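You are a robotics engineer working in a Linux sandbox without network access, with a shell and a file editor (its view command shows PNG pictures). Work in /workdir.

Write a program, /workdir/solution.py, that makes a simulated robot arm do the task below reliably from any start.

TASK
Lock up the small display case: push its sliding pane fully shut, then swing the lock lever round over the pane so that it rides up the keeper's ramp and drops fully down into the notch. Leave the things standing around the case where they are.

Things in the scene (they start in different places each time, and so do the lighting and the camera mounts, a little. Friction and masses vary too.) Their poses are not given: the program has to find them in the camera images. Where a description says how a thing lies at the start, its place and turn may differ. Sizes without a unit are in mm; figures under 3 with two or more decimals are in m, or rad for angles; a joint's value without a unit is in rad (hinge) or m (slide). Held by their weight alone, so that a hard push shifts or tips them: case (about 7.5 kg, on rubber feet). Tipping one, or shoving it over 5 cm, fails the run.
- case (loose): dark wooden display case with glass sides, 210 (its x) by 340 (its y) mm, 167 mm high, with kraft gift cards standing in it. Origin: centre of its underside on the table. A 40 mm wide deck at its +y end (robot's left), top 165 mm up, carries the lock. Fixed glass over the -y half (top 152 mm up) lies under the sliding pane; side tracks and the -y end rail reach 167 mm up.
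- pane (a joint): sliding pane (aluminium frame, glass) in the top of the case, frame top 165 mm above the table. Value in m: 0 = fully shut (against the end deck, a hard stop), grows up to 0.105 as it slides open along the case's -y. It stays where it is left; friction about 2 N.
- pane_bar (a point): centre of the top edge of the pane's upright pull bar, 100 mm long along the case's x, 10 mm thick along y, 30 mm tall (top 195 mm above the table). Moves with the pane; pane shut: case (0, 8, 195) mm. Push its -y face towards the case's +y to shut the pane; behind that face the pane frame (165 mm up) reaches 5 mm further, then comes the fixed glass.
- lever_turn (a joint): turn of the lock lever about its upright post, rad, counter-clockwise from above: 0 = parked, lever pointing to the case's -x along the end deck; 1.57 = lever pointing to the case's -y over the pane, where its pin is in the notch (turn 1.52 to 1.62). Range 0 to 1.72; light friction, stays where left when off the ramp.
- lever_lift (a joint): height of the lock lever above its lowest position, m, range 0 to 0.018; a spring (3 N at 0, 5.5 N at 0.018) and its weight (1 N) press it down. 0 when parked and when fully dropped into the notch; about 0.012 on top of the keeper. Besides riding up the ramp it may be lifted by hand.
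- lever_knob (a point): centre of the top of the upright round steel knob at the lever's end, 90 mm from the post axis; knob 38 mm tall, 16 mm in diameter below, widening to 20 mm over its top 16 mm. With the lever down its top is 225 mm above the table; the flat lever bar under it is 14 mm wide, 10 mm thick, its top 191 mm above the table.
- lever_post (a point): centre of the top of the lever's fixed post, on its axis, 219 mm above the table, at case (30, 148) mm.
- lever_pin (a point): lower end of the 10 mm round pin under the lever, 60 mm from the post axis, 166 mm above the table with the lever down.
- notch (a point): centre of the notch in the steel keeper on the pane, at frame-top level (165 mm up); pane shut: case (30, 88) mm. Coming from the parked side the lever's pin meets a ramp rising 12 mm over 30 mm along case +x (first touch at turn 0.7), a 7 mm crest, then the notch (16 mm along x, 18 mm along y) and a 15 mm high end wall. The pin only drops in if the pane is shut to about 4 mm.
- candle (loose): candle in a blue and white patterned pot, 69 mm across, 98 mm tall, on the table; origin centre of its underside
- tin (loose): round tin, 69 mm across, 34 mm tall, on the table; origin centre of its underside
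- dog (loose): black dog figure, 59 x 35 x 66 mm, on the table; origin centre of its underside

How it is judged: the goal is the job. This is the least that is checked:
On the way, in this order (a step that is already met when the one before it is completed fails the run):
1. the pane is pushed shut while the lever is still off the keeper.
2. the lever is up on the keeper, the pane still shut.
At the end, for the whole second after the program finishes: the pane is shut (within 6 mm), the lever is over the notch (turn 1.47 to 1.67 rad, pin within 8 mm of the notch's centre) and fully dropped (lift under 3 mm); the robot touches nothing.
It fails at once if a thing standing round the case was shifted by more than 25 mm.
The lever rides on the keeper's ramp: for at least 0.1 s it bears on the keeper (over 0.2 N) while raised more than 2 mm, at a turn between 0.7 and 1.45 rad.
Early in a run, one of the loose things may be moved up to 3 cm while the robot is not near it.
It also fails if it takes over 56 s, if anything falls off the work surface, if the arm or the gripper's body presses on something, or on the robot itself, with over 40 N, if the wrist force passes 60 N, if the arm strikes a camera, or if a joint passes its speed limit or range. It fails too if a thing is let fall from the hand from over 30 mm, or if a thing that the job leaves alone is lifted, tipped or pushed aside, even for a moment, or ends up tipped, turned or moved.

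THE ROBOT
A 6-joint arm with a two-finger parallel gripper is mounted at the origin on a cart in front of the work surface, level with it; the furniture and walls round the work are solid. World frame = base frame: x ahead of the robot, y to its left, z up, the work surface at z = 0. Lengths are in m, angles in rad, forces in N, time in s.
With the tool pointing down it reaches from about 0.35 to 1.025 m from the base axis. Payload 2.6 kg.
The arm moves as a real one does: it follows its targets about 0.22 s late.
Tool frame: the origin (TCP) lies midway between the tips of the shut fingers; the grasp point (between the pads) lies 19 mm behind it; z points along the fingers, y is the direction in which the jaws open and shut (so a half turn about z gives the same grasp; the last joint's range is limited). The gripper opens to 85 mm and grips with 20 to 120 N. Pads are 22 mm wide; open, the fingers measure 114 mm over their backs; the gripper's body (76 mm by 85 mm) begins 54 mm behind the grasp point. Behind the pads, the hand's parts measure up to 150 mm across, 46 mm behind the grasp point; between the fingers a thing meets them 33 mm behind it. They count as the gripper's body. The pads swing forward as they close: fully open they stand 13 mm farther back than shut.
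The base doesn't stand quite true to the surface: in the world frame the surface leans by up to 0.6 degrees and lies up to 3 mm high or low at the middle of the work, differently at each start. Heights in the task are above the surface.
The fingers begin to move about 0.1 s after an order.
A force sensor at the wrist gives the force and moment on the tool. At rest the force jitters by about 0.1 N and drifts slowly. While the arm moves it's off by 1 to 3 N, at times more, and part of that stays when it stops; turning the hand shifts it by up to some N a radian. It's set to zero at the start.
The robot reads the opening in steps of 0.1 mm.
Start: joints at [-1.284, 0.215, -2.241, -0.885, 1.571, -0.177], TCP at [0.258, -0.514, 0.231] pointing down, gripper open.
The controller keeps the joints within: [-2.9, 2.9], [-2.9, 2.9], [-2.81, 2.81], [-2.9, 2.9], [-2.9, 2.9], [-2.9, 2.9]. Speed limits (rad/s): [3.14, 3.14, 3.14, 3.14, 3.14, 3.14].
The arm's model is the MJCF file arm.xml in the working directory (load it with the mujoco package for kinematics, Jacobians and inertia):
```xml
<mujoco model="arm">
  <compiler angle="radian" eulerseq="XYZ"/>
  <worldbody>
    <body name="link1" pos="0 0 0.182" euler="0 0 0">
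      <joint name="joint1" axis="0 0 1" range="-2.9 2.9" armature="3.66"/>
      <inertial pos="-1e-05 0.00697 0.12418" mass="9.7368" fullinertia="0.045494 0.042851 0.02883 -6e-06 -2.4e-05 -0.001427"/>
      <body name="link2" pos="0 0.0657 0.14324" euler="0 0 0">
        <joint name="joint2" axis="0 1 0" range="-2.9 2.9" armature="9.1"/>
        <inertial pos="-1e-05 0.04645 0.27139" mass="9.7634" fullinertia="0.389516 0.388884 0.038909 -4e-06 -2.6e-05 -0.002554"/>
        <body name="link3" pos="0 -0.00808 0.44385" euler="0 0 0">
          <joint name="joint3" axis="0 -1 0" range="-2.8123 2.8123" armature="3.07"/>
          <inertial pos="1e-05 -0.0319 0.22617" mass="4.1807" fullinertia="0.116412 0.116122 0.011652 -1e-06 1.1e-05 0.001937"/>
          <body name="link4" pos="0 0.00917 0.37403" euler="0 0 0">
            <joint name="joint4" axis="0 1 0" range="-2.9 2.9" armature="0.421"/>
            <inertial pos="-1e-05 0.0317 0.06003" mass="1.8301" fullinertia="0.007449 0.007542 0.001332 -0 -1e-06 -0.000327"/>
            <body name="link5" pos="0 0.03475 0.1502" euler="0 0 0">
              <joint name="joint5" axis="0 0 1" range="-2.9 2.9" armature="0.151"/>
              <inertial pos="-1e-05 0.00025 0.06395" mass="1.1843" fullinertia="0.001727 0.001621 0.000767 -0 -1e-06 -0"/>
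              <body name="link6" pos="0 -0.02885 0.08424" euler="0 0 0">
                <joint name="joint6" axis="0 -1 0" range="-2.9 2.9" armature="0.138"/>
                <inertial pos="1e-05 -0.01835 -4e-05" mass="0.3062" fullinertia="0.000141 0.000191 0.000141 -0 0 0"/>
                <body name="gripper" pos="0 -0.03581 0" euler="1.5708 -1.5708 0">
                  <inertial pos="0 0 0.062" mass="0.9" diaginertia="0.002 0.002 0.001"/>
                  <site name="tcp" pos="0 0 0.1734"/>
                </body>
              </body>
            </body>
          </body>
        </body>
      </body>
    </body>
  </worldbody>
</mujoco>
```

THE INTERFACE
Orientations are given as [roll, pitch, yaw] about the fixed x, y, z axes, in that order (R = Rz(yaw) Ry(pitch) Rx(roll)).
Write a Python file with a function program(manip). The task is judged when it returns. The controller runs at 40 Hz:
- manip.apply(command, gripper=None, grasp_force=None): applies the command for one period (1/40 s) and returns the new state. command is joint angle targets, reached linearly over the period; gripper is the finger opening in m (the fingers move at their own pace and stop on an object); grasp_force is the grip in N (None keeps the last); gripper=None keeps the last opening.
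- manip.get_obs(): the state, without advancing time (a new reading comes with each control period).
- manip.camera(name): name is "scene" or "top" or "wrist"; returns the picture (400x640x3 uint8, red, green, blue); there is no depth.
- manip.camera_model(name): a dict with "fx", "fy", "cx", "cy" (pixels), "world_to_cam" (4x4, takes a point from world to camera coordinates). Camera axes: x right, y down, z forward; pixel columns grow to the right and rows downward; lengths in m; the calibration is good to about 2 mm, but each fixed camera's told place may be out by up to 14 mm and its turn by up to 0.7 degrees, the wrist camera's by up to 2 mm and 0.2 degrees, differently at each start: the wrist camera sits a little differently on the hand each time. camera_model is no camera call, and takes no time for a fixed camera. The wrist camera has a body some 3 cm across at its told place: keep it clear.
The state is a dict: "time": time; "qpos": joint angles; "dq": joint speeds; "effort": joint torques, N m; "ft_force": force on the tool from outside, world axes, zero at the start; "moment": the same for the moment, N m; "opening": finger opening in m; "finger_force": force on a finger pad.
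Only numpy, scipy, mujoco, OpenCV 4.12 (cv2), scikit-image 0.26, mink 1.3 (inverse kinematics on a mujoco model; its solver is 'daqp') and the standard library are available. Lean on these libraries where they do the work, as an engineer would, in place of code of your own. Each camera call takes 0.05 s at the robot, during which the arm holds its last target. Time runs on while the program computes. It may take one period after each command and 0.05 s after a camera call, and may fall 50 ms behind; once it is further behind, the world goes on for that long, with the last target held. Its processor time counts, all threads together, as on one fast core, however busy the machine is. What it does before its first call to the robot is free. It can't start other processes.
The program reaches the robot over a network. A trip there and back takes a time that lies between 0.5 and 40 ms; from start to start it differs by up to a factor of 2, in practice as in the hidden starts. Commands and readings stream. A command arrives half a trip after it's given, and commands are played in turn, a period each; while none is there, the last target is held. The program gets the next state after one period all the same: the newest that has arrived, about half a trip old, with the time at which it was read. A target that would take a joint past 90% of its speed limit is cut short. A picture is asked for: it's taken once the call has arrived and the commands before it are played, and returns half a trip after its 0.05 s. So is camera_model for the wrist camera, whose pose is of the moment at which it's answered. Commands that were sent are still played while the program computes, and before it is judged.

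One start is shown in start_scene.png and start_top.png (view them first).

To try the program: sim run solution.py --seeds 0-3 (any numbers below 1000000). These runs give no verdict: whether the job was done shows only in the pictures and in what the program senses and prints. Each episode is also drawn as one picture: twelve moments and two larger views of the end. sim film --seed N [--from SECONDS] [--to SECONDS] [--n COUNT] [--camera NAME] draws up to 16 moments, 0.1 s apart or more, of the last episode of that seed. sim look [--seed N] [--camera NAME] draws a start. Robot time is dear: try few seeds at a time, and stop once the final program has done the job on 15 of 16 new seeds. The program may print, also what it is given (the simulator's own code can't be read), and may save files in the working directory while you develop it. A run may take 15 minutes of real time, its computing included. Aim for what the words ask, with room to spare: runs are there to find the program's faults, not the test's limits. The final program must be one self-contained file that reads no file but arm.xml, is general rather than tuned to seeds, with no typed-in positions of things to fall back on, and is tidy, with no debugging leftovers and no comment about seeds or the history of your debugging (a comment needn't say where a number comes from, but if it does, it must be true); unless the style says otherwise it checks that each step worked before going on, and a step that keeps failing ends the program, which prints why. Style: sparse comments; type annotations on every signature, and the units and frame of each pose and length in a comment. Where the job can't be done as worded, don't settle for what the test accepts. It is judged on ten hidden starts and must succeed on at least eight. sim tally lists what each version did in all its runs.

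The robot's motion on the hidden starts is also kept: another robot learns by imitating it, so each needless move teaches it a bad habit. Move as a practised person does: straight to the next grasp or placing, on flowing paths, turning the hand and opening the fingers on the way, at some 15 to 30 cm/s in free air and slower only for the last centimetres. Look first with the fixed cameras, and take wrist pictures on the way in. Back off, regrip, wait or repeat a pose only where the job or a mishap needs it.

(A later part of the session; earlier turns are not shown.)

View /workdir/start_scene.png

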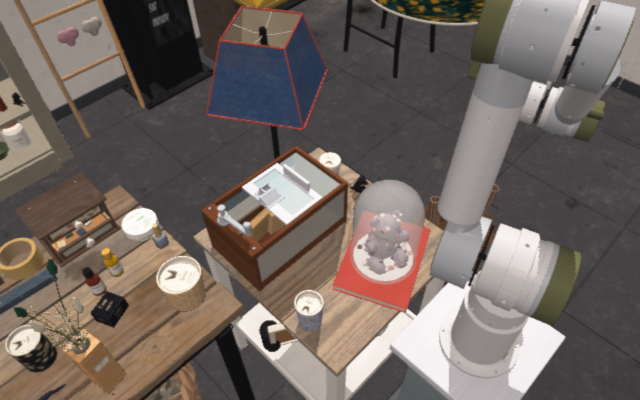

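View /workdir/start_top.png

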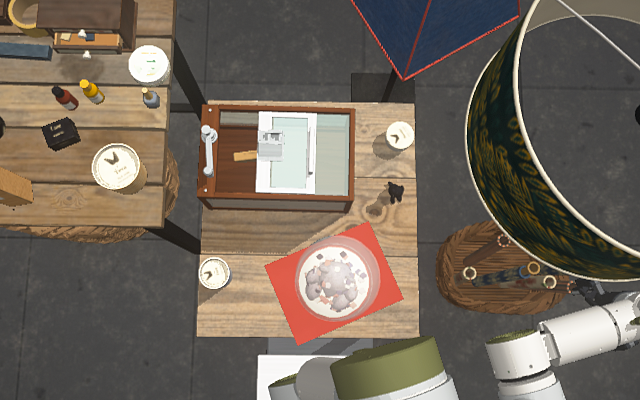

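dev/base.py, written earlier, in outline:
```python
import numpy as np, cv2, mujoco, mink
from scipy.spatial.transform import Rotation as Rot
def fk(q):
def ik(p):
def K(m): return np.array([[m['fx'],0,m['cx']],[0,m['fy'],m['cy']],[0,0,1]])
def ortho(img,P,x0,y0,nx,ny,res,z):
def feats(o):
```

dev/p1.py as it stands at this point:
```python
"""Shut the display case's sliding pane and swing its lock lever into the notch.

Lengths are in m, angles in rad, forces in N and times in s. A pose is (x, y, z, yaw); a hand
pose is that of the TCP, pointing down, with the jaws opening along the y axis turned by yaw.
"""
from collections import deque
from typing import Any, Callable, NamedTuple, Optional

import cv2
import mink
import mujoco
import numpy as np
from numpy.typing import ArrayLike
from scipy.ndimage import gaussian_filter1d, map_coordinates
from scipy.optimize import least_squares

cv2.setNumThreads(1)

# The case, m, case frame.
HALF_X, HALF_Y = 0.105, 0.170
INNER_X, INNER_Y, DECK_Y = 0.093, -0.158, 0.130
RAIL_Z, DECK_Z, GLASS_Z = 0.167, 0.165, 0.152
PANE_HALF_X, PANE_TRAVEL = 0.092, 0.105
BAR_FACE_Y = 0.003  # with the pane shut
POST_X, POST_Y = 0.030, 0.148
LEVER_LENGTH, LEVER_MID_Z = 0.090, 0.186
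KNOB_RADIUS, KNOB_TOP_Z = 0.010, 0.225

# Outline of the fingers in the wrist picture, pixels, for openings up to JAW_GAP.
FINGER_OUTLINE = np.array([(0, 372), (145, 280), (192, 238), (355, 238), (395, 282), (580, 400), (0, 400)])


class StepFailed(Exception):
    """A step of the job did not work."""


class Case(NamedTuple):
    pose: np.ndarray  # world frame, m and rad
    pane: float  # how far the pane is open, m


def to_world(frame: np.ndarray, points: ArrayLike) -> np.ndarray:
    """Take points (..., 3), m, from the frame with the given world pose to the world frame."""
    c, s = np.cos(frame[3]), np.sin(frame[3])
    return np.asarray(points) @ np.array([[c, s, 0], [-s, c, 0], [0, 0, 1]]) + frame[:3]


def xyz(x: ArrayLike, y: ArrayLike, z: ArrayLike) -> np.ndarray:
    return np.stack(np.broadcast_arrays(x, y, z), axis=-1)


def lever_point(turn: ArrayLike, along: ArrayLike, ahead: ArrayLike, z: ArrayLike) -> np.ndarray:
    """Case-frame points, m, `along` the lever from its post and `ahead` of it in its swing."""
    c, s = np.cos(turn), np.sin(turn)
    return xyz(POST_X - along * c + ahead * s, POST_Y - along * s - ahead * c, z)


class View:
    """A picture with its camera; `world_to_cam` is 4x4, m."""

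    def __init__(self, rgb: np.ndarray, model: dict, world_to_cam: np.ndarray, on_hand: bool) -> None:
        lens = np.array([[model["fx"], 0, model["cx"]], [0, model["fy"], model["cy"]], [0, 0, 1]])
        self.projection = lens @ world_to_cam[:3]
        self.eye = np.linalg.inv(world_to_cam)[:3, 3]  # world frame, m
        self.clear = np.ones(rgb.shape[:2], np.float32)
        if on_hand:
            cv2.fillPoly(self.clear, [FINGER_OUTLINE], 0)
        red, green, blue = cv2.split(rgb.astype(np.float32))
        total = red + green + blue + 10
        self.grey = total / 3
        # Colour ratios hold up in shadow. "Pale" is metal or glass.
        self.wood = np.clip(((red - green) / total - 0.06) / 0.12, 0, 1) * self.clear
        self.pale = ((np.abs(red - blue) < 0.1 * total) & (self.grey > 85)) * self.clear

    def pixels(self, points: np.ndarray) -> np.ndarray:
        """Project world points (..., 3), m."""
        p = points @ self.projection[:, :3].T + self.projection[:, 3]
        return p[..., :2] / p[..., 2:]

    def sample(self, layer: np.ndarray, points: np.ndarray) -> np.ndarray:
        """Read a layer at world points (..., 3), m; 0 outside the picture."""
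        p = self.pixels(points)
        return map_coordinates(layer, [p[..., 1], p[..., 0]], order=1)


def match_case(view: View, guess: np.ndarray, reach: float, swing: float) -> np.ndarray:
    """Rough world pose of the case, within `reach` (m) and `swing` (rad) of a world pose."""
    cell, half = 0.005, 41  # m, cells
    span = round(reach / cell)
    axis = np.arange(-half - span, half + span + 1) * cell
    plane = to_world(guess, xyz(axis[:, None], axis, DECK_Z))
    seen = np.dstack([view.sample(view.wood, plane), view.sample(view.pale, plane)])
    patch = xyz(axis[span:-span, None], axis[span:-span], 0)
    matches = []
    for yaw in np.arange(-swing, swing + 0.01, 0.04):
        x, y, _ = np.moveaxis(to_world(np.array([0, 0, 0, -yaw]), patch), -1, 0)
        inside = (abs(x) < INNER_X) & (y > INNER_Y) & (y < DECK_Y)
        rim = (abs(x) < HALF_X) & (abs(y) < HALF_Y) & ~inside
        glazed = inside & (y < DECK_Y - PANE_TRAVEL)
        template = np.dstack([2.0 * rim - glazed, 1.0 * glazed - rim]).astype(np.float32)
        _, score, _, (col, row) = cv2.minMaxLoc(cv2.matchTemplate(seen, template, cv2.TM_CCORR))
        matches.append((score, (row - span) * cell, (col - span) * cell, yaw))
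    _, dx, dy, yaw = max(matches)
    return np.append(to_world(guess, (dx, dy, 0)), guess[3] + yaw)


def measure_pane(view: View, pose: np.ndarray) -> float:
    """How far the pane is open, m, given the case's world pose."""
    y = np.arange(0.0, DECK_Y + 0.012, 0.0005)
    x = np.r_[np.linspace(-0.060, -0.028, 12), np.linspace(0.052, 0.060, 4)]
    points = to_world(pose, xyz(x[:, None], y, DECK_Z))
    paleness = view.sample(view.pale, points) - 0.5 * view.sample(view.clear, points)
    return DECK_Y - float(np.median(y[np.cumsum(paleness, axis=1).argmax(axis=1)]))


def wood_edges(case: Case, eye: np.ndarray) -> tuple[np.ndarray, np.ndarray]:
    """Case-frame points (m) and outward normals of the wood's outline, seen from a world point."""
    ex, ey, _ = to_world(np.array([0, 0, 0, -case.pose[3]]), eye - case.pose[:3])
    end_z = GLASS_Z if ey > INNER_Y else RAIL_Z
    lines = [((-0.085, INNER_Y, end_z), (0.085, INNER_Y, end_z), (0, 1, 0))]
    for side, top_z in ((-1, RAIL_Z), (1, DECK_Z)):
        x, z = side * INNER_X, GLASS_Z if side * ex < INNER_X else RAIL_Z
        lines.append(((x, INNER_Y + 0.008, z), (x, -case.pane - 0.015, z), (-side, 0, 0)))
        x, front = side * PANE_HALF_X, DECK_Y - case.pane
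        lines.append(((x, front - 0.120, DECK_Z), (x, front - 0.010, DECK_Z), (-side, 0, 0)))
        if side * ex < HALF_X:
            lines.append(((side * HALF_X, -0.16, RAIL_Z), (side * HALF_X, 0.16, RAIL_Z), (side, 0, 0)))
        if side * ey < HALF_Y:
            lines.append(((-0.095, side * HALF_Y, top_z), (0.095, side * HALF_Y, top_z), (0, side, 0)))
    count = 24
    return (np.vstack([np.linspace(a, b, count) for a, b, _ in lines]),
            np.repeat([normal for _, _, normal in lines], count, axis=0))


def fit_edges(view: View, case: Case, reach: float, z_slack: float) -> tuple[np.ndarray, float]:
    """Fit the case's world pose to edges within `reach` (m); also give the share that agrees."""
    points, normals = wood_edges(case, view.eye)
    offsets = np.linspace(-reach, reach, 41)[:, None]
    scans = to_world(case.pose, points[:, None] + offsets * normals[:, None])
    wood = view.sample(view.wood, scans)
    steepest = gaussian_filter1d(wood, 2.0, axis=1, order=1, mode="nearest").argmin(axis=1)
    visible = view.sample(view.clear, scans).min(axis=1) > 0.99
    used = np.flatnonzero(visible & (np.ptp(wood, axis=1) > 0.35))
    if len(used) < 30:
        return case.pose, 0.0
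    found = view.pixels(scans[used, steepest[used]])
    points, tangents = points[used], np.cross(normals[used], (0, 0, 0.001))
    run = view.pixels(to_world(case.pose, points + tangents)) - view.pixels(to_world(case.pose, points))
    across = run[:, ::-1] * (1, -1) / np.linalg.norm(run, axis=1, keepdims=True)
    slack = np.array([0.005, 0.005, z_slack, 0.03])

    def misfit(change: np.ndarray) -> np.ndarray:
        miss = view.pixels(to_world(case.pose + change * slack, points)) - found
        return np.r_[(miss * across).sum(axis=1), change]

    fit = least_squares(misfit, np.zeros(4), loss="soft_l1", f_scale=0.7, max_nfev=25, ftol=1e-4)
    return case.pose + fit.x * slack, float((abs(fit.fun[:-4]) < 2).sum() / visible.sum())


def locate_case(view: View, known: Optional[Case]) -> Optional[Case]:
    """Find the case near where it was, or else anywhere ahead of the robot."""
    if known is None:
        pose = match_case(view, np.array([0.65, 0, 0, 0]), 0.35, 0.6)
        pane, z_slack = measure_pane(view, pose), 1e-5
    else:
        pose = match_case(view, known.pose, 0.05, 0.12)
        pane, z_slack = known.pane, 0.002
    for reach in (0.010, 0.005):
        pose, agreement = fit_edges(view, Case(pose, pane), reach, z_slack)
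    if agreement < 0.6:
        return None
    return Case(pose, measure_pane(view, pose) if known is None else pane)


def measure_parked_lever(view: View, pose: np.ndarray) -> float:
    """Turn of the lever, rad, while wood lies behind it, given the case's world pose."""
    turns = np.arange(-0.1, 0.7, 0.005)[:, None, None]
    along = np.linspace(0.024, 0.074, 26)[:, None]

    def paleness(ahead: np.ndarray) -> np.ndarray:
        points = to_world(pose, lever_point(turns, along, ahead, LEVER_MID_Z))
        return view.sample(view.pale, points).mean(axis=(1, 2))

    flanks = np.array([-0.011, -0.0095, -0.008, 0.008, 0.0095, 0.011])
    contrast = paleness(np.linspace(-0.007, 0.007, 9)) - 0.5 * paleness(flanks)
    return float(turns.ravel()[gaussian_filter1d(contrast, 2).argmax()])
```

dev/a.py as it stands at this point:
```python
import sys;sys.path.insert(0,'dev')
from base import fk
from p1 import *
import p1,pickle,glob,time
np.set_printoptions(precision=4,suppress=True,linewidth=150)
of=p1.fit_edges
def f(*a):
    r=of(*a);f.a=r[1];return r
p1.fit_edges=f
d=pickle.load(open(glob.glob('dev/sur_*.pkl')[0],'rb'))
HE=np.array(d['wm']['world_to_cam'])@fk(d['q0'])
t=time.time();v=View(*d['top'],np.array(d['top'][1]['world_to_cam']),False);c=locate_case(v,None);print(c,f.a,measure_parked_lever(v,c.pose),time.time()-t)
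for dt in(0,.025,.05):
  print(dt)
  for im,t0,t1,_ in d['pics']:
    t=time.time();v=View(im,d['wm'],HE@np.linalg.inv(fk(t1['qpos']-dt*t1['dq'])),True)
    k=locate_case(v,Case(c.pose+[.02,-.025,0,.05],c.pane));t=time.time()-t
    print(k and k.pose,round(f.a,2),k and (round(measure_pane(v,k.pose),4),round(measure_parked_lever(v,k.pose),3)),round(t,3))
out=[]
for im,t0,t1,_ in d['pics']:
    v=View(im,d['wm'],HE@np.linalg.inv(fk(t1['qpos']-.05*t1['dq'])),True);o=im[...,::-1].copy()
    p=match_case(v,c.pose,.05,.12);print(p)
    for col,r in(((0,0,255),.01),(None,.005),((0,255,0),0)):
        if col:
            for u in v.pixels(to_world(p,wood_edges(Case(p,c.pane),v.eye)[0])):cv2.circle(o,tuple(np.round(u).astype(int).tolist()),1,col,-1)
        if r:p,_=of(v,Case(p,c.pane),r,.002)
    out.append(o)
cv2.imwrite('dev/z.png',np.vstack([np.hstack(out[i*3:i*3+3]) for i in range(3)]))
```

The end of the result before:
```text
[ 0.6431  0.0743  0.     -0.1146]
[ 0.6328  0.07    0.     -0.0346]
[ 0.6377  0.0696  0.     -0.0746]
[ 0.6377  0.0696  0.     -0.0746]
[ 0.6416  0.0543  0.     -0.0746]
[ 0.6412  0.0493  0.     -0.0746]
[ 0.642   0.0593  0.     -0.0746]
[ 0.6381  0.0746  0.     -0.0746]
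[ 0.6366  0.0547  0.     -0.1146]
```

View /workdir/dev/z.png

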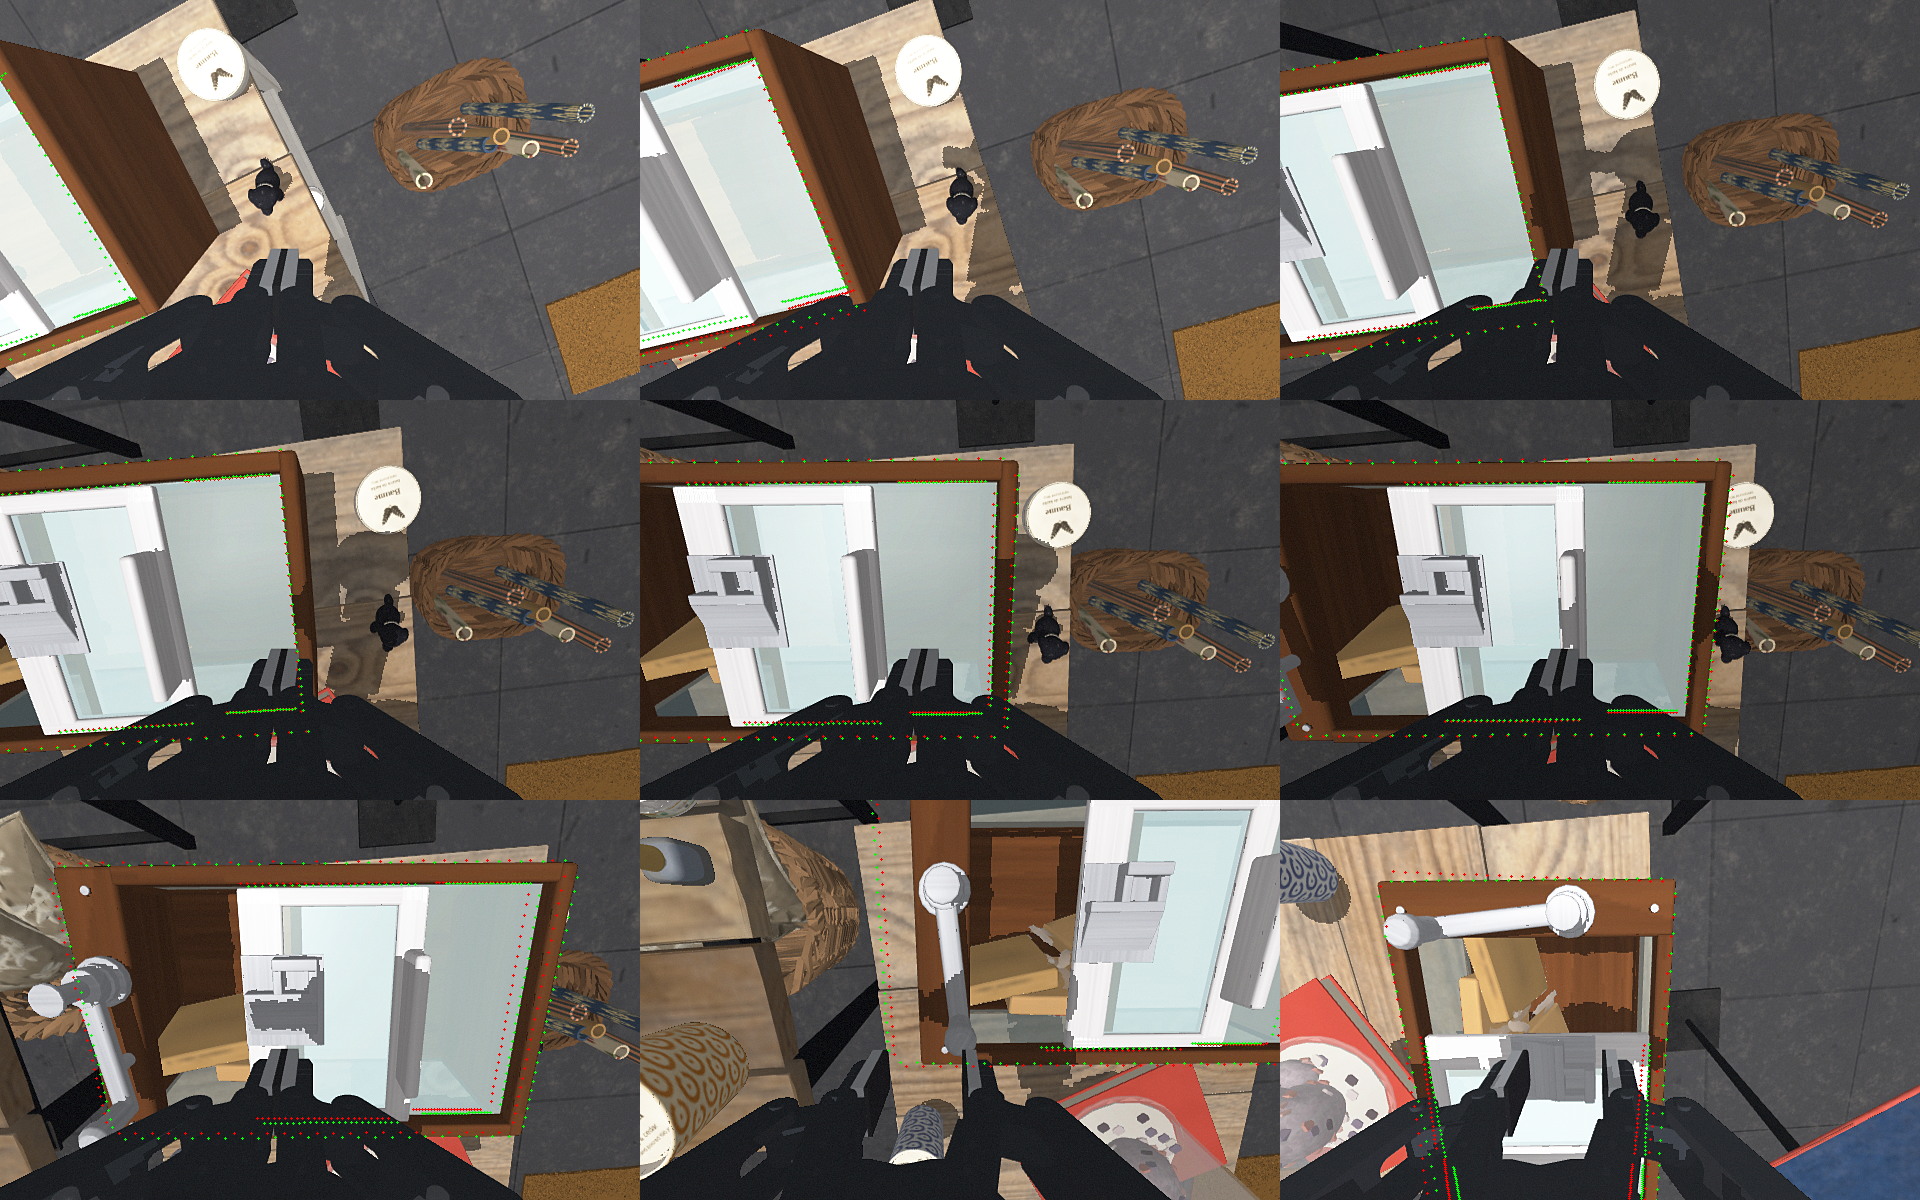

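```bash
cd /workdir; cat > dev/b.py <<'E'
import sys;sys.path.insert(0,'dev')
from base import fk
from p1 import *
import pickle,glob
np.set_printoptions(precision=1,suppress=True,linewidth=150)
d=pickle.load(open(glob.glob('dev/sur_*.pkl')[0],'rb'))
HE=np.array(d['wm']['world_to_cam'])@fk(d['q0'])
c=Case(np.array([.6399,.0532,.0033,-.0703]),.075)
for i in (4,6,7,8):
    im,t0,t1,_=d['pics'][i];print(i)
    v=View(im,d['wm'],HE@np.linalg.inv(fk(t1['qpos'])),True)
    P,N=wood_edges(c,v.eye);o=np.linspace(-.005,.005,81)
    for k in range(0,len(P),24):
        s=to_world(c.pose,P[k:k+24,None]+o[:,None]*N[k:k+24,None]);w=v.sample(v.wood,s);ok=(v.sample(v.clear,s).min(1)>.99)&(np.ptp(w,axis=1)>.35)
        if ok.sum()>2:
            e=o[gaussian_filter1d(w,3,axis=1,order=1,mode='nearest').argmin(1)][ok]*1e3;print('  ',P[k]*1e3,N[k],ok.sum(),np.median(e).round(2),e.std().round(2))
E
python dev/b.py
```

```text
4
   [ -85. -158.  152.] [0 1 0] 15 -0.87 0.11
   [ -95. -170.  167.] [ 0 -1  0] 15 -0.13 0.15
   [  93. -150.  152.] [-1  0  0] 24 -0.56 0.16
   [ 92. -65. 165.] [-1  0  0] 24 -0.62 0.37
   [ 105. -160.  167.] [1 0 0] 17 0.0 0.33
6
   [ -85. -158.  152.] [0 1 0] 24 -0.94 0.17
   [ -93. -150.  152.] [1 0 0] 12 -1.38 0.4
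   [ -95. -170.  167.] [ 0 -1  0] 24 -0.94 0.21
   [  93. -150.  152.] [-1  0  0] 24 -0.25 0.14
   [ 92. -65. 165.] [-1  0  0] 24 -0.38 0.41
   [ 105. -160.  167.] [1 0 0] 24 -0.5 0.29
   [-95. 170. 165.] [0 1 0] 11 0.13 1.2
7
   [ -93. -150.  152.] [1 0 0] 17 -1.5 0.29
   [-92. -65. 165.] [1 0 0] 24 0.13 0.24
   [-105. -160.  167.] [-1  0  0] 13 0.38 0.14
   [-95. 170. 165.] [0 1 0] 20 -0.87 0.18
8
   [-92. -65. 165.] [1 0 0] 6 3.38 0.09
   [-105. -160.  167.] [-1  0  0] 10 -2.69 0.73
   [ 105. -160.  167.] [1 0 0] 10 2.88 0.29
   [-95. 170. 165.] [0 1 0] 24 -1.5 0.19
```

```bash
cd /workdir; python - <<'E'
s=open('dev/p1.py').read()
def r(a,b):
    global s
    assert s.count(a)==1,a
    s=s.replace(a,b)
r("RAIL_Z, DECK_Z, GLASS_Z = 0.167, 0.165, 0.152","RAIL_Z, DECK_Z, RAIL_FOOT_Z = 0.167, 0.165, 0.150")
s=s.replace("GLASS_Z","RAIL_FOOT_Z")
r("KNOB_RADIUS, KNOB_TOP_Z = 0.010, 0.225\n",'''KNOB_RADIUS, KNOB_TOP_Z = 0.010, 0.225
RAMP_TURN, CREST_TURN, NOTCH_TURN = 0.7, 1.3, 1.57  # rad

# The hand, m; heights are the TCP's, case frame.
TRAVEL_Z, PUSH_Z, SWING_Z = 0.245, 0.180, 0.199
RAMP_RISE = 0.013
FINGERTIP = 0.008  # from the TCP to the back of a shut finger
JAW_GAP = 0.034  # loose round the knob, so the lever is free to rise and drop

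PERIOD = 0.025
PICTURE_AGE = 0.05
''')
r('''def match_case(view: View, guess: np.ndarray, reach: float, swing: float) -> np.ndarray:
    """Rough world pose of the case, within `reach` (m) and `swing` (rad) of a world pose."""''',
'''def match_case(view: View, near: Case, reach: float, swing: float) -> np.ndarray:
    """Rough world pose of the case, within `reach` (m) and `swing` (rad) of `near`."""
    guess = near.pose''')
r("(y < DECK_Y - PANE_TRAVEL)","(y < DECK_Y - near.pane)")
r('''    x = np.r_[np.linspace(-0.060, -0.028, 12), np.linspace(0.052, 0.060, 4)]
    points = to_world(pose, xyz(x[:, None], y, DECK_Z))
    paleness = view.sample(view.pale, points) - 0.5 * view.sample(view.clear, points)
''','''    x = np.r_[np.linspace(-0.060, -0.028, 8), np.linspace(0.040, 0.058, 10)]
    points = to_world(pose, xyz(x[:, None], y, DECK_Z))
    paleness = 0.3 * view.sample(view.clear, points) - view.sample(view.wood, points)
''')
r("y = np.arange(0.0, DECK_Y + 0.012, 0.0005)","y = np.arange(0.0, DECK_Y + 0.008, 0.0005)")
r("np.r_[(miss * across).sum(axis=1), change]","np.r_[soften((miss * across).sum(axis=1)), change]")
r('''    def misfit(change: np.ndarray) -> np.ndarray:
        miss = view.pixels(to_world(case.pose + change * slack, points)) - found
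        return np.r_[soften((miss * across).sum(axis=1)), change]

    fit = least_squares(misfit, np.zeros(4), loss="soft_l1", f_scale=0.7, max_nfev=25, ftol=1e-4)
    return case.pose + fit.x * slack, float((abs(fit.fun[:-4]) < 2).sum() / visible.sum())
''','''    def misses(change: np.ndarray) -> np.ndarray:
        return ((view.pixels(to_world(case.pose + change * slack, points)) - found) * across).sum(axis=1)

    def cost(change: np.ndarray) -> np.ndarray:
        miss = misses(change)
        return np.r_[0.4 * miss / (1 + miss**2) ** 0.3, change + (0, 0, (case.pose[2] - z) / slack[2], 0)]

    change = least_squares(cost, np.zeros(4), method="lm", ftol=1e-4).x
    return case.pose + change * slack, float((abs(misses(change)) < 2.5).sum() / visible.sum())
''')
r("reach: float, z_slack: float) ->","reach: float, z: float) ->")
r('''"""Fit the case's world pose to edges within `reach` (m); also give the share that agrees."""''',
'''"""Fit the case's world pose to edges within `reach` (m), favouring the world height `z` (m).

    Also returns the share of the visible outline that agrees with the fit.
    """''')
r("[0.005, 0.005, z_slack, 0.03]","[0.008, 0.008, 0.0015, 0.04]")
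a=s.index("def locate_case");b=s.index("def measure_parked_lever")
s=s[:a]+'''def refine_case(view: View, rough: Case) -> Optional[Case]:
    pose = rough.pose
    for reach in (0.012, 0.005):
        pose, agreement = fit_edges(view, Case(pose, rough.pane), reach, rough.pose[2])
    return Case(pose, rough.pane) if agreement > 0.65 else None


def find_case(view: View) -> Optional[Case]:
    """Search all that the arm can reach ahead of it."""
    pose = match_case(view, Case(np.array([0.68, 0, 0, 0]), PANE_TRAVEL), 0.35, 0.6)
    case = refine_case(view, Case(pose, measure_pane(view, pose)))
    return case and Case(case.pose, measure_pane(view, case.pose))


def track_case(view: View, known: Case) -> Optional[Case]:
    """Find the case again; it may have been moved by a few centimetres."""
    return refine_case(view, Case(match_case(view, known, 0.05, 0.12), known.pane))


'''+s[b:]
r("return view.sample(view.pale, points).mean(axis=(1, 2))","return -view.sample(view.wood, points).mean(axis=(1, 2))")
s+='''

class Robot:
    """Steers a lead pose along straight lines; the hand follows a smoothed copy of it."""

    BLEND = np.hanning(16)[1:-1] / np.hanning(16).sum()

    def __init__(self, manip: Any) -> None:
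        model = mujoco.MjModel.from_xml_path("arm.xml")
        self.commanded, self.measured = mink.Configuration(model), mink.Configuration(model)
        self.task = mink.FrameTask("tcp", "site", position_cost=1.0, orientation_cost=1.0)
        self.manip, self.state = manip, manip.get_obs()
        self.commanded.update(self.state["qpos"])
        tool = self.tool_to_world(self.state["qpos"])
        self.wrist = manip.camera_model("wrist")
        self.tool_to_cam = np.asarray(self.wrist["world_to_cam"]) @ tool
        self.opening: Optional[float] = None  # m
        self.force_zero = np.zeros(3)
        self.lead = self.hand()  # world frame
        self.trail = deque([self.lead] * len(self.BLEND), maxlen=len(self.BLEND))

    def tool_to_world(self, joints: np.ndarray) -> np.ndarray:
        self.measured.update(joints)
        return self.measured.get_transform_frame_to_world("tcp", "site").as_matrix()

    def hand(self) -> np.ndarray:
        """The measured hand pose, world frame."""
        tool = self.tool_to_world(self.state["qpos"])
        return np.append(tool[:3, 3], np.arctan2(tool[1, 0], tool[0, 0]))

    def force(self) -> float:
        return float(np.linalg.norm(self.state["ft_force"] - self.force_zero))

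    def zero_force(self) -> None:
        self.force_zero = np.array(self.state["ft_force"])

    def look(self, camera: str) -> View:
        rgb = self.manip.camera(camera)
        if camera != "wrist":
            model = self.manip.camera_model(camera)
            return View(rgb, model, np.asarray(model["world_to_cam"]), on_hand=False)
        self.state = self.manip.get_obs()
        tool = self.tool_to_world(self.state["qpos"] - PICTURE_AGE * self.state["dq"])
        return View(rgb, self.wrist, self.tool_to_cam @ np.linalg.inv(tool), on_hand=True)

    def step(self, limit: float) -> bool:
        """Run one period; past `limit` (N), halt where the hand is and return False."""
        self.trail.append(self.lead)
        pose = self.BLEND @ np.array(self.trail)
        down = mink.SO3.from_rpy_radians(np.pi, 0.0, pose[3])
        self.task.set_target(mink.SE3.from_rotation_and_translation(down, pose[:3]))
        for _ in range(2):
            velocity = mink.solve_ik(self.commanded, [self.task], 1.0, "daqp", damping=1e-8)
            self.commanded.integrate_inplace(velocity, 1.0)
        self.state = self.manip.apply(self.commanded.q, gripper=self.opening)
        if self.force() <= limit:
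            return True
        self.lead = self.hand()
        self.trail.extend([self.lead] * len(self.BLEND))
        return False

    def move(self, goal: np.ndarray, speed: float, limit: float = 20.0) -> bool:
        """Lead to a world hand pose at `speed` (m/s), without stopping there; False if blocked."""
        gap = goal - self.lead
        duration = max(np.linalg.norm(gap[:3]) / speed, abs(gap[3]) / 1.5)
        for self.lead in np.linspace(self.lead, goal, max(round(duration / PERIOD), 1) + 1)[1:]:
            if not self.step(limit):
                return False
        return True

    def travel(self, goal: np.ndarray, speed: float) -> None:
        """Like `move`, through what should be free air."""
        if not self.move(goal, speed):
            raise StepFailed("the hand ran into something")

    def arrive(self, within: float, limit: float = 20.0) -> bool:
        """Let the hand come `within` (m) of the lead; False if blocked."""
        for _ in range(40):
            if np.linalg.norm((self.hand() - self.lead)[:3]) < within:
                break
            if not self.step(limit):
                return False
        return True


def hand_pose(case: Case, point: ArrayLike, turn: float = 0.0) -> np.ndarray:
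    """World hand pose for a point (m) and a turn (rad) in the case frame."""
    return np.append(to_world(case.pose, point), case.pose[3] + turn)


def behind_bar(case: Case, gap: float, z: float) -> np.ndarray:
    """World hand pose with the fingers `gap` (m) short of the bar, at case height `z` (m)."""
    return hand_pose(case, (0, BAR_FACE_Y - case.pane - FINGERTIP - gap, z))


def approach_pane(robot: Robot, case: Case) -> Case:
    robot.opening = 0.0
    over_end = hand_pose(case, (0, -HALF_Y, 0.225))
    # Bow the path away from the base: tall things stand on the near side of the table.
    bow = (robot.lead + over_end) / 2
    bow[:2] *= 1.2
    start = robot.lead
    for u in np.linspace(0, 1, 9)[1:]:
        robot.travel((1 - u) ** 2 * start + 2 * u * (1 - u) * bow + u**2 * over_end, 0.29 if u < 1 else 0.18)
    case = track_case(robot.look("wrist"), case) or case
    robot.travel(behind_bar(case, 0.030, PUSH_Z), 0.14)
    robot.travel(behind_bar(case, 0.010, PUSH_Z), 0.08)
    robot.zero_force()
    return track_case(robot.look("wrist"), case) or case


def push_pane(robot: Robot, case: Case) -> Case:
    robot.move(behind_bar(case, -0.004, PUSH_Z), 0.05)
    shut = Case(case.pose, 0.0)
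    free = robot.move(behind_bar(shut, 0.006, PUSH_Z), 0.09, 12.0)
    if free:
        robot.move(behind_bar(shut, -0.015, PUSH_Z), 0.012, 8.0)
    return shut


def program(manip: Any) -> None:
    robot = Robot(manip)
    view = robot.look("top")
    case = find_case(view)
    turn = measure_parked_lever(view, case.pose)
    case = approach_pane(robot, case)
    case = push_pane(robot, case)
    robot.move(robot.lead + hand_pose(case, (0, -0.004, 0.004)) - case.pose, 0.06, 50)
    robot.move(behind_bar(case, 0.004, 0.22), 0.15, 50)
    robot.travel(hand_pose(case, (-0.015, 0.04, TRAVEL_Z)), 0.2)
    robot.opening = JAW_GAP
    robot.travel(hand_pose(case, lever_point(turn, LEVER_LENGTH, 0, TRAVEL_Z), turn), 0.2)
    view = robot.look("wrist")
    case = track_case(view, case) or case
    print(turn)
    turn = measure_parked_lever(view, case.pose)
    print(turn, measure_pane(view, case.pose))
    robot.travel(hand_pose(case, lever_point(turn, LEVER_LENGTH, 0, 0.235), turn), 0.06)
    robot.zero_force()
    robot.travel(hand_pose(case, lever_point(turn, LEVER_LENGTH, 0, SWING_Z), turn), 0.09)
    slack = JAW_GAP / 2 - KNOB_RADIUS
    robot.move(hand_pose(case, lever_point(turn, LEVER_LENGTH, slack, SWING_Z), turn), 0.04)
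    for t in np.linspace(turn, NOTCH_TURN + 0.01, 20)[1:]:
        z = SWING_Z + np.interp(t, (RAMP_TURN, CREST_TURN), (0, RAMP_RISE))
        if not robot.move(hand_pose(case, lever_point(t, LEVER_LENGTH, slack, z), t), 0.07 if t < 1.5 else 0.025):
            break
    robot.arrive(0.0005, 12)
    robot.look("wrist")
    robot.move(hand_pose(case, lever_point(t, LEVER_LENGTH, slack - 0.005, z + 0.002), t), 0.04)
    robot.move(hand_pose(case, lever_point(t, LEVER_LENGTH, 0, 0.26), t), 0.15)
    robot.arrive(0.001)
    robot.look("wrist")
    robot.look("scene")
'''
open('solution.py','w').write(s)
E
cat > dev/tail.py <<'E'


import pickle as _pk, time as _tm
_prog=program
class _Rec:
    def __init__(s,m): s.m=m; s.log=[]; s.pics=[]; s.models={}; s.cases=[]
    def apply(s,q,gripper=None,grasp_force=None):
        o=s.m.apply(q,gripper=gripper,grasp_force=grasp_force); s.log.append((np.array(q),gripper,o)); return o
    def get_obs(s): return s.m.get_obs()
    def camera(s,n):
        im=s.m.camera(n); s.pics.append((n,im,s.m.get_obs())); return im
    def camera_model(s,n):
        m=s.m.camera_model(n); s.models.setdefault(n,(m,s.m.get_obs())); return m
def program(manip):
    r=_Rec(manip);g=globals();np.set_printoptions(precision=4,suppress=True)
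    def wrap(n):
        f=g[n]
        def w(*a):
            x=f(*a);print(round(manip.get_obs()['time'],2),n,x)
            if isinstance(x,Case): r.cases.append((manip.get_obs()['time'],x.pose,x.pane))
            return x
        g[n]=w
    for n in('find_case','track_case','measure_parked_lever','measure_knob','measure_pane'):
        if n in g: wrap(n)
    try:_prog(r)
    finally:
        f="dev/run_%d_%d.pkl"%tuple(r.cases[0][1][:2]*1e4);print(f)
        _pk.dump(dict(log=r.log,pics=r.pics,models=r.models,cases=r.cases),open(f,'wb'))
E
cat > dev/show.py <<'E'
import sys;sys.path[:0]=['dev','.']
from base import fk
from solution import *
import pickle
np.set_printoptions(precision=1,suppress=True,linewidth=150)
d=pickle.load(open(sys.argv[1],'rb'));p=d['cases'][-1][1]
inv=np.array([0,0,0,-p[3]])
for q,g,o in d['log'][::int(sys.argv[2])]:
    if o['time']>2:print(round(o['time'],2),to_world(inv,fk(o['qpos'])[:3,3]-p[:3])*1e3,to_world(inv,o['ft_force']),round(o['opening']*1e3,1))
im=[x[1][...,::-1] for x in d['pics']];im+=[im[0]*0]*(-len(im)%3)
cv2.imwrite('dev/z.png',np.vstack([np.hstack(im[i:i+3]) for i in range(0,len(im),3)]))
E
cat > dev/a.py <<'E'
import sys;sys.path[:0]=['dev','.']
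from base import fk
from solution import *
import pickle,glob,time
np.set_printoptions(precision=4,suppress=True,linewidth=150)
d=pickle.load(open(glob.glob('dev/sur_*.pkl')[0],'rb'))
HE=np.array(d['wm']['world_to_cam'])@fk(d['q0'])
v=View(*d['top'],np.array(d['top'][1]['world_to_cam']),False);c=find_case(v);print(c,measure_parked_lever(v,c.pose))
for im,t0,t1,_ in d['pics']:
    t=time.time();v=View(im,d['wm'],HE@np.linalg.inv(fk(t1['qpos']-.05*t1['dq'])),True)
    k=track_case(v,Case(c.pose+[.02,-.025,0,.05],c.pane));t=time.time()-t
    print(k and k.pose,k and (round(measure_pane(v,k.pose),4),round(measure_parked_lever(v,k.pose),3)),round(t,3))
E
python dev/a.py
```

```text
Case(pose=array([ 0.6475,  0.0689,  0.0006, -0.0751]), pane=0.07500000000000001) 0.08000000000000015
None None 0.028
[ 0.6377  0.0695  0.0016 -0.0606] (0.13, -0.1) 0.028
[ 0.6367  0.0694  0.001  -0.0562] (0.1235, -0.1) 0.029
[ 0.6375  0.0687  0.0005 -0.0677] (0.085, -0.1) 0.039
[ 0.6405  0.0523  0.0005 -0.0686] (0.072, -0.1) 0.035
[ 0.6402  0.0505  0.0001 -0.0689] (0.0735, 0.05) 0.044
[ 0.64    0.0532  0.0027 -0.0689] (0.0785, 0.095) 0.045
[ 0.6382  0.0527  0.0005 -0.0823] (0.0763, 0.11) 0.037
[ 0.6422  0.0519  0.0018 -0.0737] (0.0755, 0.1) 0.033
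```

```bash
cd /workdir; cat solution.py dev/tail.py > dev/rec.py; sim run dev/rec.py --seeds 0; python dev/show.py $(ls -t dev/run_*.pkl|head -1) 2
```

View /workdir/dev/z.png

```text
seed 0: ran (10.32 s, 0.12 s of it while the program computed)
  peaks (forces smoothed over 0.04 s; joint_speed as a share of its limit): {'wrist_N': 22.15, 'joint_speed': 0.28}
  printed:
    0.18 measure_pane 0.07600000000000001
    0.18 measure_pane 0.07500000000000001
    0.18 find_case Case(pose=array([ 0.6475,  0.0689,  0.0006, -0.0749]), pane=0.07500000000000001)
    0.18 measure_parked_lever 0.08000000000000015
    2.42 track_case Case(pose=array([ 0.6385,  0.0702,  0.001 , -0.0684]), pane=0.07500000000000001)
    3.29 track_case Case(pose=array([ 0.6402,  0.0522,  0.0005, -0.0655]), pane=0.07500000000000001)
    6.13 track_case Case(pose=array([ 0.6386,  0.0515,  0.0041, -0.0679]), pane=0.0)
    0.08000000000000015
    6.13 measure_parked_lever 0.07500000000000015
    6.13 measure_pane 0.003500000000000003
    0.07500000000000015 0.003500000000000003
    dev/run_6474_688.pkl
seed 0 drawn, picture: /workdir/pics/film_4_0.png
1 run
2.01 [ -57.8 -303.1  226.7] [-1.5 -0.8  0.1] 0.0
2.06 [ -51.1 -291.   226.6] [-1.9 -0.5 -0.2] 0.0
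2.11 [ -44.7 -278.7  226.4] [-1.9 -0.2 -0.1] 0.0
2.16 [ -38.5 -266.4  226.3] [-2.3 -0.3 -0.6] 0.0
2.21 [ -32.7 -254.1  226.2] [-3.4 -0.5 -0.1] 0.0
2.26 [ -27.3 -242.3  226. ] [-1.7  0.   0.3] 0.0
2.31 [ -22.4 -231.1  225.9] [-1.8  0.2  0.5] 0.0
2.36 [ -18.1 -220.6  225.8] [-2.5  0.  -0.5] 0.0
2.48 [  -9.8 -198.7  225.5] [-2.3  0.1 -0.4] 0.0
2.52 [  -7.3 -191.4  225.2] [-2.7  0.1  0.2] 0.0
2.58 [  -5.2 -185.9  224.6] [-2.6 -1.5  0.2] 0.0
2.62 [  -3.1 -179.9  223.8] [-2.3 -1.7 -0.4] 0.0
2.67 [  -0.8 -173.   223. ] [-2.1 -0.4 -0.3] 0.0
2.73 [   1.2 -166.1  221.9] [-1.8 -0.7 -0.4] 0.0
2.77 [   2.1 -159.2  219.6] [-1.7 -0.6 -0.2] 0.0
2.83 [   2.4 -152.3  216.3] [-3.2 -0.4 -0.7] 0.0
2.88 [   4.4 -146.4  214.6] [-1.7 -0.8 -0.8] 0.0
2.92 [   6.2 -141.   213.3] [-1.1 -1.3  0.8] 0.0
2.98 [   6.1 -135.   209.8] [-1.8 -0.9  0.7] 0.0
3.02 [   4.6 -129.   204.8] [-2.3 -1.4  0.4] 0.0
3.08 [   3.3 -123.3  200. ] [-2.5 -0.5 -0.2] 0.0
3.12 [   2.5 -117.6  195.9] [-2.4 -1.  -0.6] 0.0
3.17 [   1.8 -112.1  191.9] [-2.7 -0.9 -0.4] 0.0
3.23 [   1.  -106.6  188.1] [-2.4 -1.5  0.2] 0.0
3.34 [ -0.7 -94.7 181. ] [-2.5 -0.9 -0.8] 0.0
3.39 [ -1.  -90.8 179.4] [-2.8 -0.4 -0.3] 0.0
3.44 [ -1.  -88.  178.6] [-2.7 -1.  -0.1] 0.0
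3.49 [ -0.9 -85.  178.2] [-2.7 -0.6 -0.3] 0.0
3.54 [ -0.8 -81.9 177.9] [-2.4 -0.7 -0.7] 0.0
3.59 [ -0.6 -79.7 177.8] [-3.4 -1.4  0.8] -0.0
3.64 [ -0.5 -77.8 177.5] [-2.6 -3.   1.3] -0.0
3.69 [ -0.7 -75.6 176.8] [-2.  -3.   1.7] -0.0
3.74 [ -1.  -73.5 175.9] [-2.3 -3.4  1.8] -0.0
3.79 [ -1.1 -70.9 175.2] [-3.2 -3.9  1.9] -0.0
3.84 [ -0.7 -67.7 175. ] [-4.6 -3.6  0.9] -0.0
3.89 [ -0.3 -64.  175. ] [-4.5 -3.3 -0.5] -0.0
3.94 [  0.1 -60.  175.2] [-4.9 -3.1 -1.6] -0.0
3.99 [  0.6 -55.8 175.4] [-4.4 -2.8 -1. ] -0.0
4.04 [  1.  -51.4 175.8] [-4.  -3.2 -1.5] -0.0
4.09 [  1.5 -47.  176.2] [-3.8 -3.2 -1.7] -0.0
4.14 [  1.8 -42.6 176.5] [-4.  -3.8 -2. ] -0.0
4.19 [  2.  -38.1 176.6] [-3.5 -3.7 -1.7] -0.0
4.24 [  2.  -33.6 176.7] [-3.6 -3.7 -0.8] -0.0
4.29 [  2.  -29.2 176.7] [-3.8 -3.1 -1.4] -0.0
4.34 [  2.  -24.8 176.7] [-4.  -3.4 -1.5] -0.0
4.39 [  1.9 -20.8 176.7] [-3.7 -2.7 -1.2] -0.0
4.44 [  1.9 -17.3 176.7] [-2.9 -3.  -1. ] -0.0
4.49 [  1.9 -14.5 176.7] [-3.  -2.5 -1. ] -0.0
4.54 [  1.9 -12.4 176.8] [-3.  -2.5 -0.7] -0.0
4.59 [  1.9 -10.8 176.7] [-2.8 -2.8 -0.8] -0.0
4.64 [  1.9  -9.6 176.7] [-2.8 -3.1 -0.4] -0.0
4.69 [  1.9  -8.6 176.7] [-3.1 -3.  -0.2] -0.0
4.74 [  1.9  -7.9 176.7] [-3.  -3.1 -0.1] -0.0
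4.79 [  1.9  -7.7 176.8] [-3.4 -5.9  0. ] -0.0
4.84 [  1.9  -7.7 176.7] [-4.3 -7.1  1.4] -0.0
4.89 [  1.9  -7.6 176.7] [-4.4 -9.4  1. ] -0.0
4.94 [  2.   -7.6 176.7] [ -5.3 -10.7   2.1] -0.0
4.99 [  2.   -7.5 176.7] [ -5.5 -12.4   2. ] -0.0
5.04 [  2.   -7.6 176.7] [ -6.  -11.8   2.4] -0.0
5.09 [  2.   -7.5 176.7] [ -5.3 -11.9   2.3] -0.0
5.14 [  1.9  -7.6 176.7] [ -5.1 -11.8   2.7] -0.0
5.19 [  1.9  -7.6 176.7] [ -4.5 -11.6   3.8] -0.0
5.24 [  1.9  -7.6 176.6] [-4.2 -9.8  5.6] -0.0
5.29 [  1.5  -7.7 176.9] [ 2.9 -7.3 -2.9] -0.0
5.34 [  0.2  -7.7 177.7] [ 0.  -5.8 -4.7] -0.0
5.39 [ -1.   -7.6 180.5] [-2.  -5.8 -6.1] -0.0
5.44 [ -1.1  -6.7 185.5] [-3.  -1.7 -1.1] -0.0
5.49 [ -0.1  -5.5 192.7] [-2.3 -0.8  0.3] -0.0
5.54 [  0.5  -5.1 199.9] [-1.9 -2.   0.6] 0.0
5.59 [ -0.2  -2.4 205.9] [-2.9 -1.8  0.3] 0.0
5.64 [ -1.7   2.4 211.4] [-2.6 -1.5 -0.2] 0.6
5.69 [ -3.7   8.4 216.9] [-2.2 -1.5  0.3] 7.2
5.74 [ -5.8  15.6 222.5] [-1.9 -1.5  0.6] 14.6
5.79 [ -8.   23.7 227.9] [-1.8 -1.8  0.7] 22.1
5.84 [-10.7  32.2 232.4] [-1.5 -1.6  0.3] 29.5
5.89 [-13.6  41.  235.9] [-2.6 -1.9  0.5] 33.8
5.94 [-16.1  50.  238.9] [-1.8 -1.   0.1] 34.0
5.99 [-18.6  59.  241.7] [-1.2 -0.2  0.7] 34.0
6.04 [-22.1  68.1 243. ] [-1.7 -1.4  1.2] 34.0
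6.16 [-32.7  89.3 242.4] [-3.2 -0.8 -0.2] 34.0
6.21 [-36.6  97.6 242.5] [-3.3 -0.3  0.2] 34.0
6.26 [-39.8 103.7 242.4] [-3.1 -1.1  0.1] 34.0
6.31 [-42.8 109.2 241.9] [-2.8 -2.1 -0.1] 34.0
6.36 [-46.3 115.8 241.3] [-2.5 -1.4 -0. ] 34.0
6.41 [-49.9 122.5 240.6] [-2.7 -0.6  0.2] 34.0
6.46 [-53.2 128.1 239.4] [-2.9 -0.6 -0.6] 34.0
6.51 [-55.5 132.6 238.8] [-3.7 -0.8 -0.9] 34.0
6.56 [-56.4 135.9 239.1] [-3.7 -1.4  0.3] 34.0
6.61 [-56.7 138.3 237.9] [-2.6 -0.3  1.2] 34.0
6.66 [-57.5 139.4 233.8] [-1.9 -0.4  0.6] 34.0
6.71 [-58.5 139.8 228.5] [-2.2 -0.8  0.1] 34.0
6.76 [-59.1 140.2 223.3] [-3. -1.  0.] 34.0
6.81 [-59.3 140.4 218.5] [-2.3 -1.3 -0.3] 34.0
6.86 [-59.4 140.4 213.8] [-2.5 -0.9  0.3] 34.0
6.91 [-59.6 140.3 209.4] [-2.9 -0.7  0.1] 34.0
6.96 [-59.9 140.2 205.8] [-2.8 -1.3 -0.4] 34.0
7.01 [-60.3 140.1 203. ] [-2.5 -1.3 -0.5] 34.0
7.06 [-60.6 139.8 201.3] [-2.9 -0.3 -0.2] 34.0
7.11 [-60.3 138.5 200.5] [-3.1 -0.1 -0.1] 34.0
7.16 [-59.7 136.3 200.1] [-2.3 -0.4  0.6] 34.0
7.21 [-59.1 133.8 199.9] [-2.9 -0.8 -0.1] 34.0
7.26 [-58.5 131.2 199.7] [-3.4  0.   0.3] 34.0
7.31 [-57.7 128.1 199.4] [-2.8 -0.5  0.3] 34.0
7.36 [-56.8 124.9 199.1] [-2.9 -0.7  0.5] 34.0
7.41 [-55.8 121.7 199. ] [-3.6 -0.5  0.5] 34.0
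7.46 [-54.6 118.4 199. ] [-3.6 -0.3  0.5] 34.0
7.51 [-53.4 115.2 199. ] [-3.3 -0.5 -0.2] 34.0
7.56 [-52.1 111.9 199. ] [-2.4 -0.8 -0. ] 34.0
7.61 [-51.  108.7 198.8] [-2.9 -1.   0.2] 34.0
7.66 [-50.1 105.5 198.1] [-3.  -1.3  0.2] 34.0
7.71 [-49.1 102.3 197.3] [-3.5 -1.  -0.3] 34.0
7.76 [-47.4  99.3 197.1] [-3.5 -1.1  0.4] 34.0
7.81 [-45.1  96.4 197.4] [-3.3 -1.8 -0.7] 34.0
7.86 [-42.6  93.7 197.7] [-3.2 -1.9  0. ] 34.0
7.91 [-40.   91.  198.2] [-3.5 -1.3 -0.2] 34.0
7.96 [-37.6  88.4 198.5] [-3.8 -2.1 -0.5] 34.0
8.01 [-35.1  85.9 198.9] [-3.7 -2.4 -0.8] 34.0
8.06 [-32.6  83.4 199.4] [-3.3 -2.1 -1.1] 34.0
8.11 [-29.9  81.1 200.1] [-3.4 -2.5 -0.3] 34.0
8.16 [-27.1  79.1 200.8] [-4.  -1.9 -1.5] 34.0
8.21 [-24.7  77.4 201.1] [-5.6 -0.3 -0.9] 34.0
8.26 [-22.   75.5 201.7] [-4.6 -0.9 -1.5] 34.0
8.31 [-19.1  73.5 202.4] [-5.9 -1.7 -1.3] 34.0
8.36 [-16.1  71.8 203.1] [-6.4 -2.8 -1.3] 34.0
8.41 [-13.1  70.1 203.7] [-7.1 -2.5 -0.9] 34.0
8.46 [-10.   68.5 204.4] [-7.9 -2.8 -0.5] 34.0
8.51 [ -6.9  67.1 205.1] [-9.  -2.3 -0.4] 34.0
8.56 [ -3.7  65.8 205.8] [-10.1  -4.1   0.7] 34.0
8.61 [ -0.5  64.6 206.5] [-12.1  -5.1   1.3] 34.0
8.66 [  2.8  63.5 207.1] [-14.8  -6.3   3.1] 34.0
8.71 [  6.   62.7 207.6] [-18.1  -6.7   7.2] 34.0
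8.76 [  9.1  61.9 208.1] [-21.9  -6.7  10.3] 34.1
8.87 [ 15.7  60.6 208.9] [-20.8  -7.1   9.6] 34.1
```

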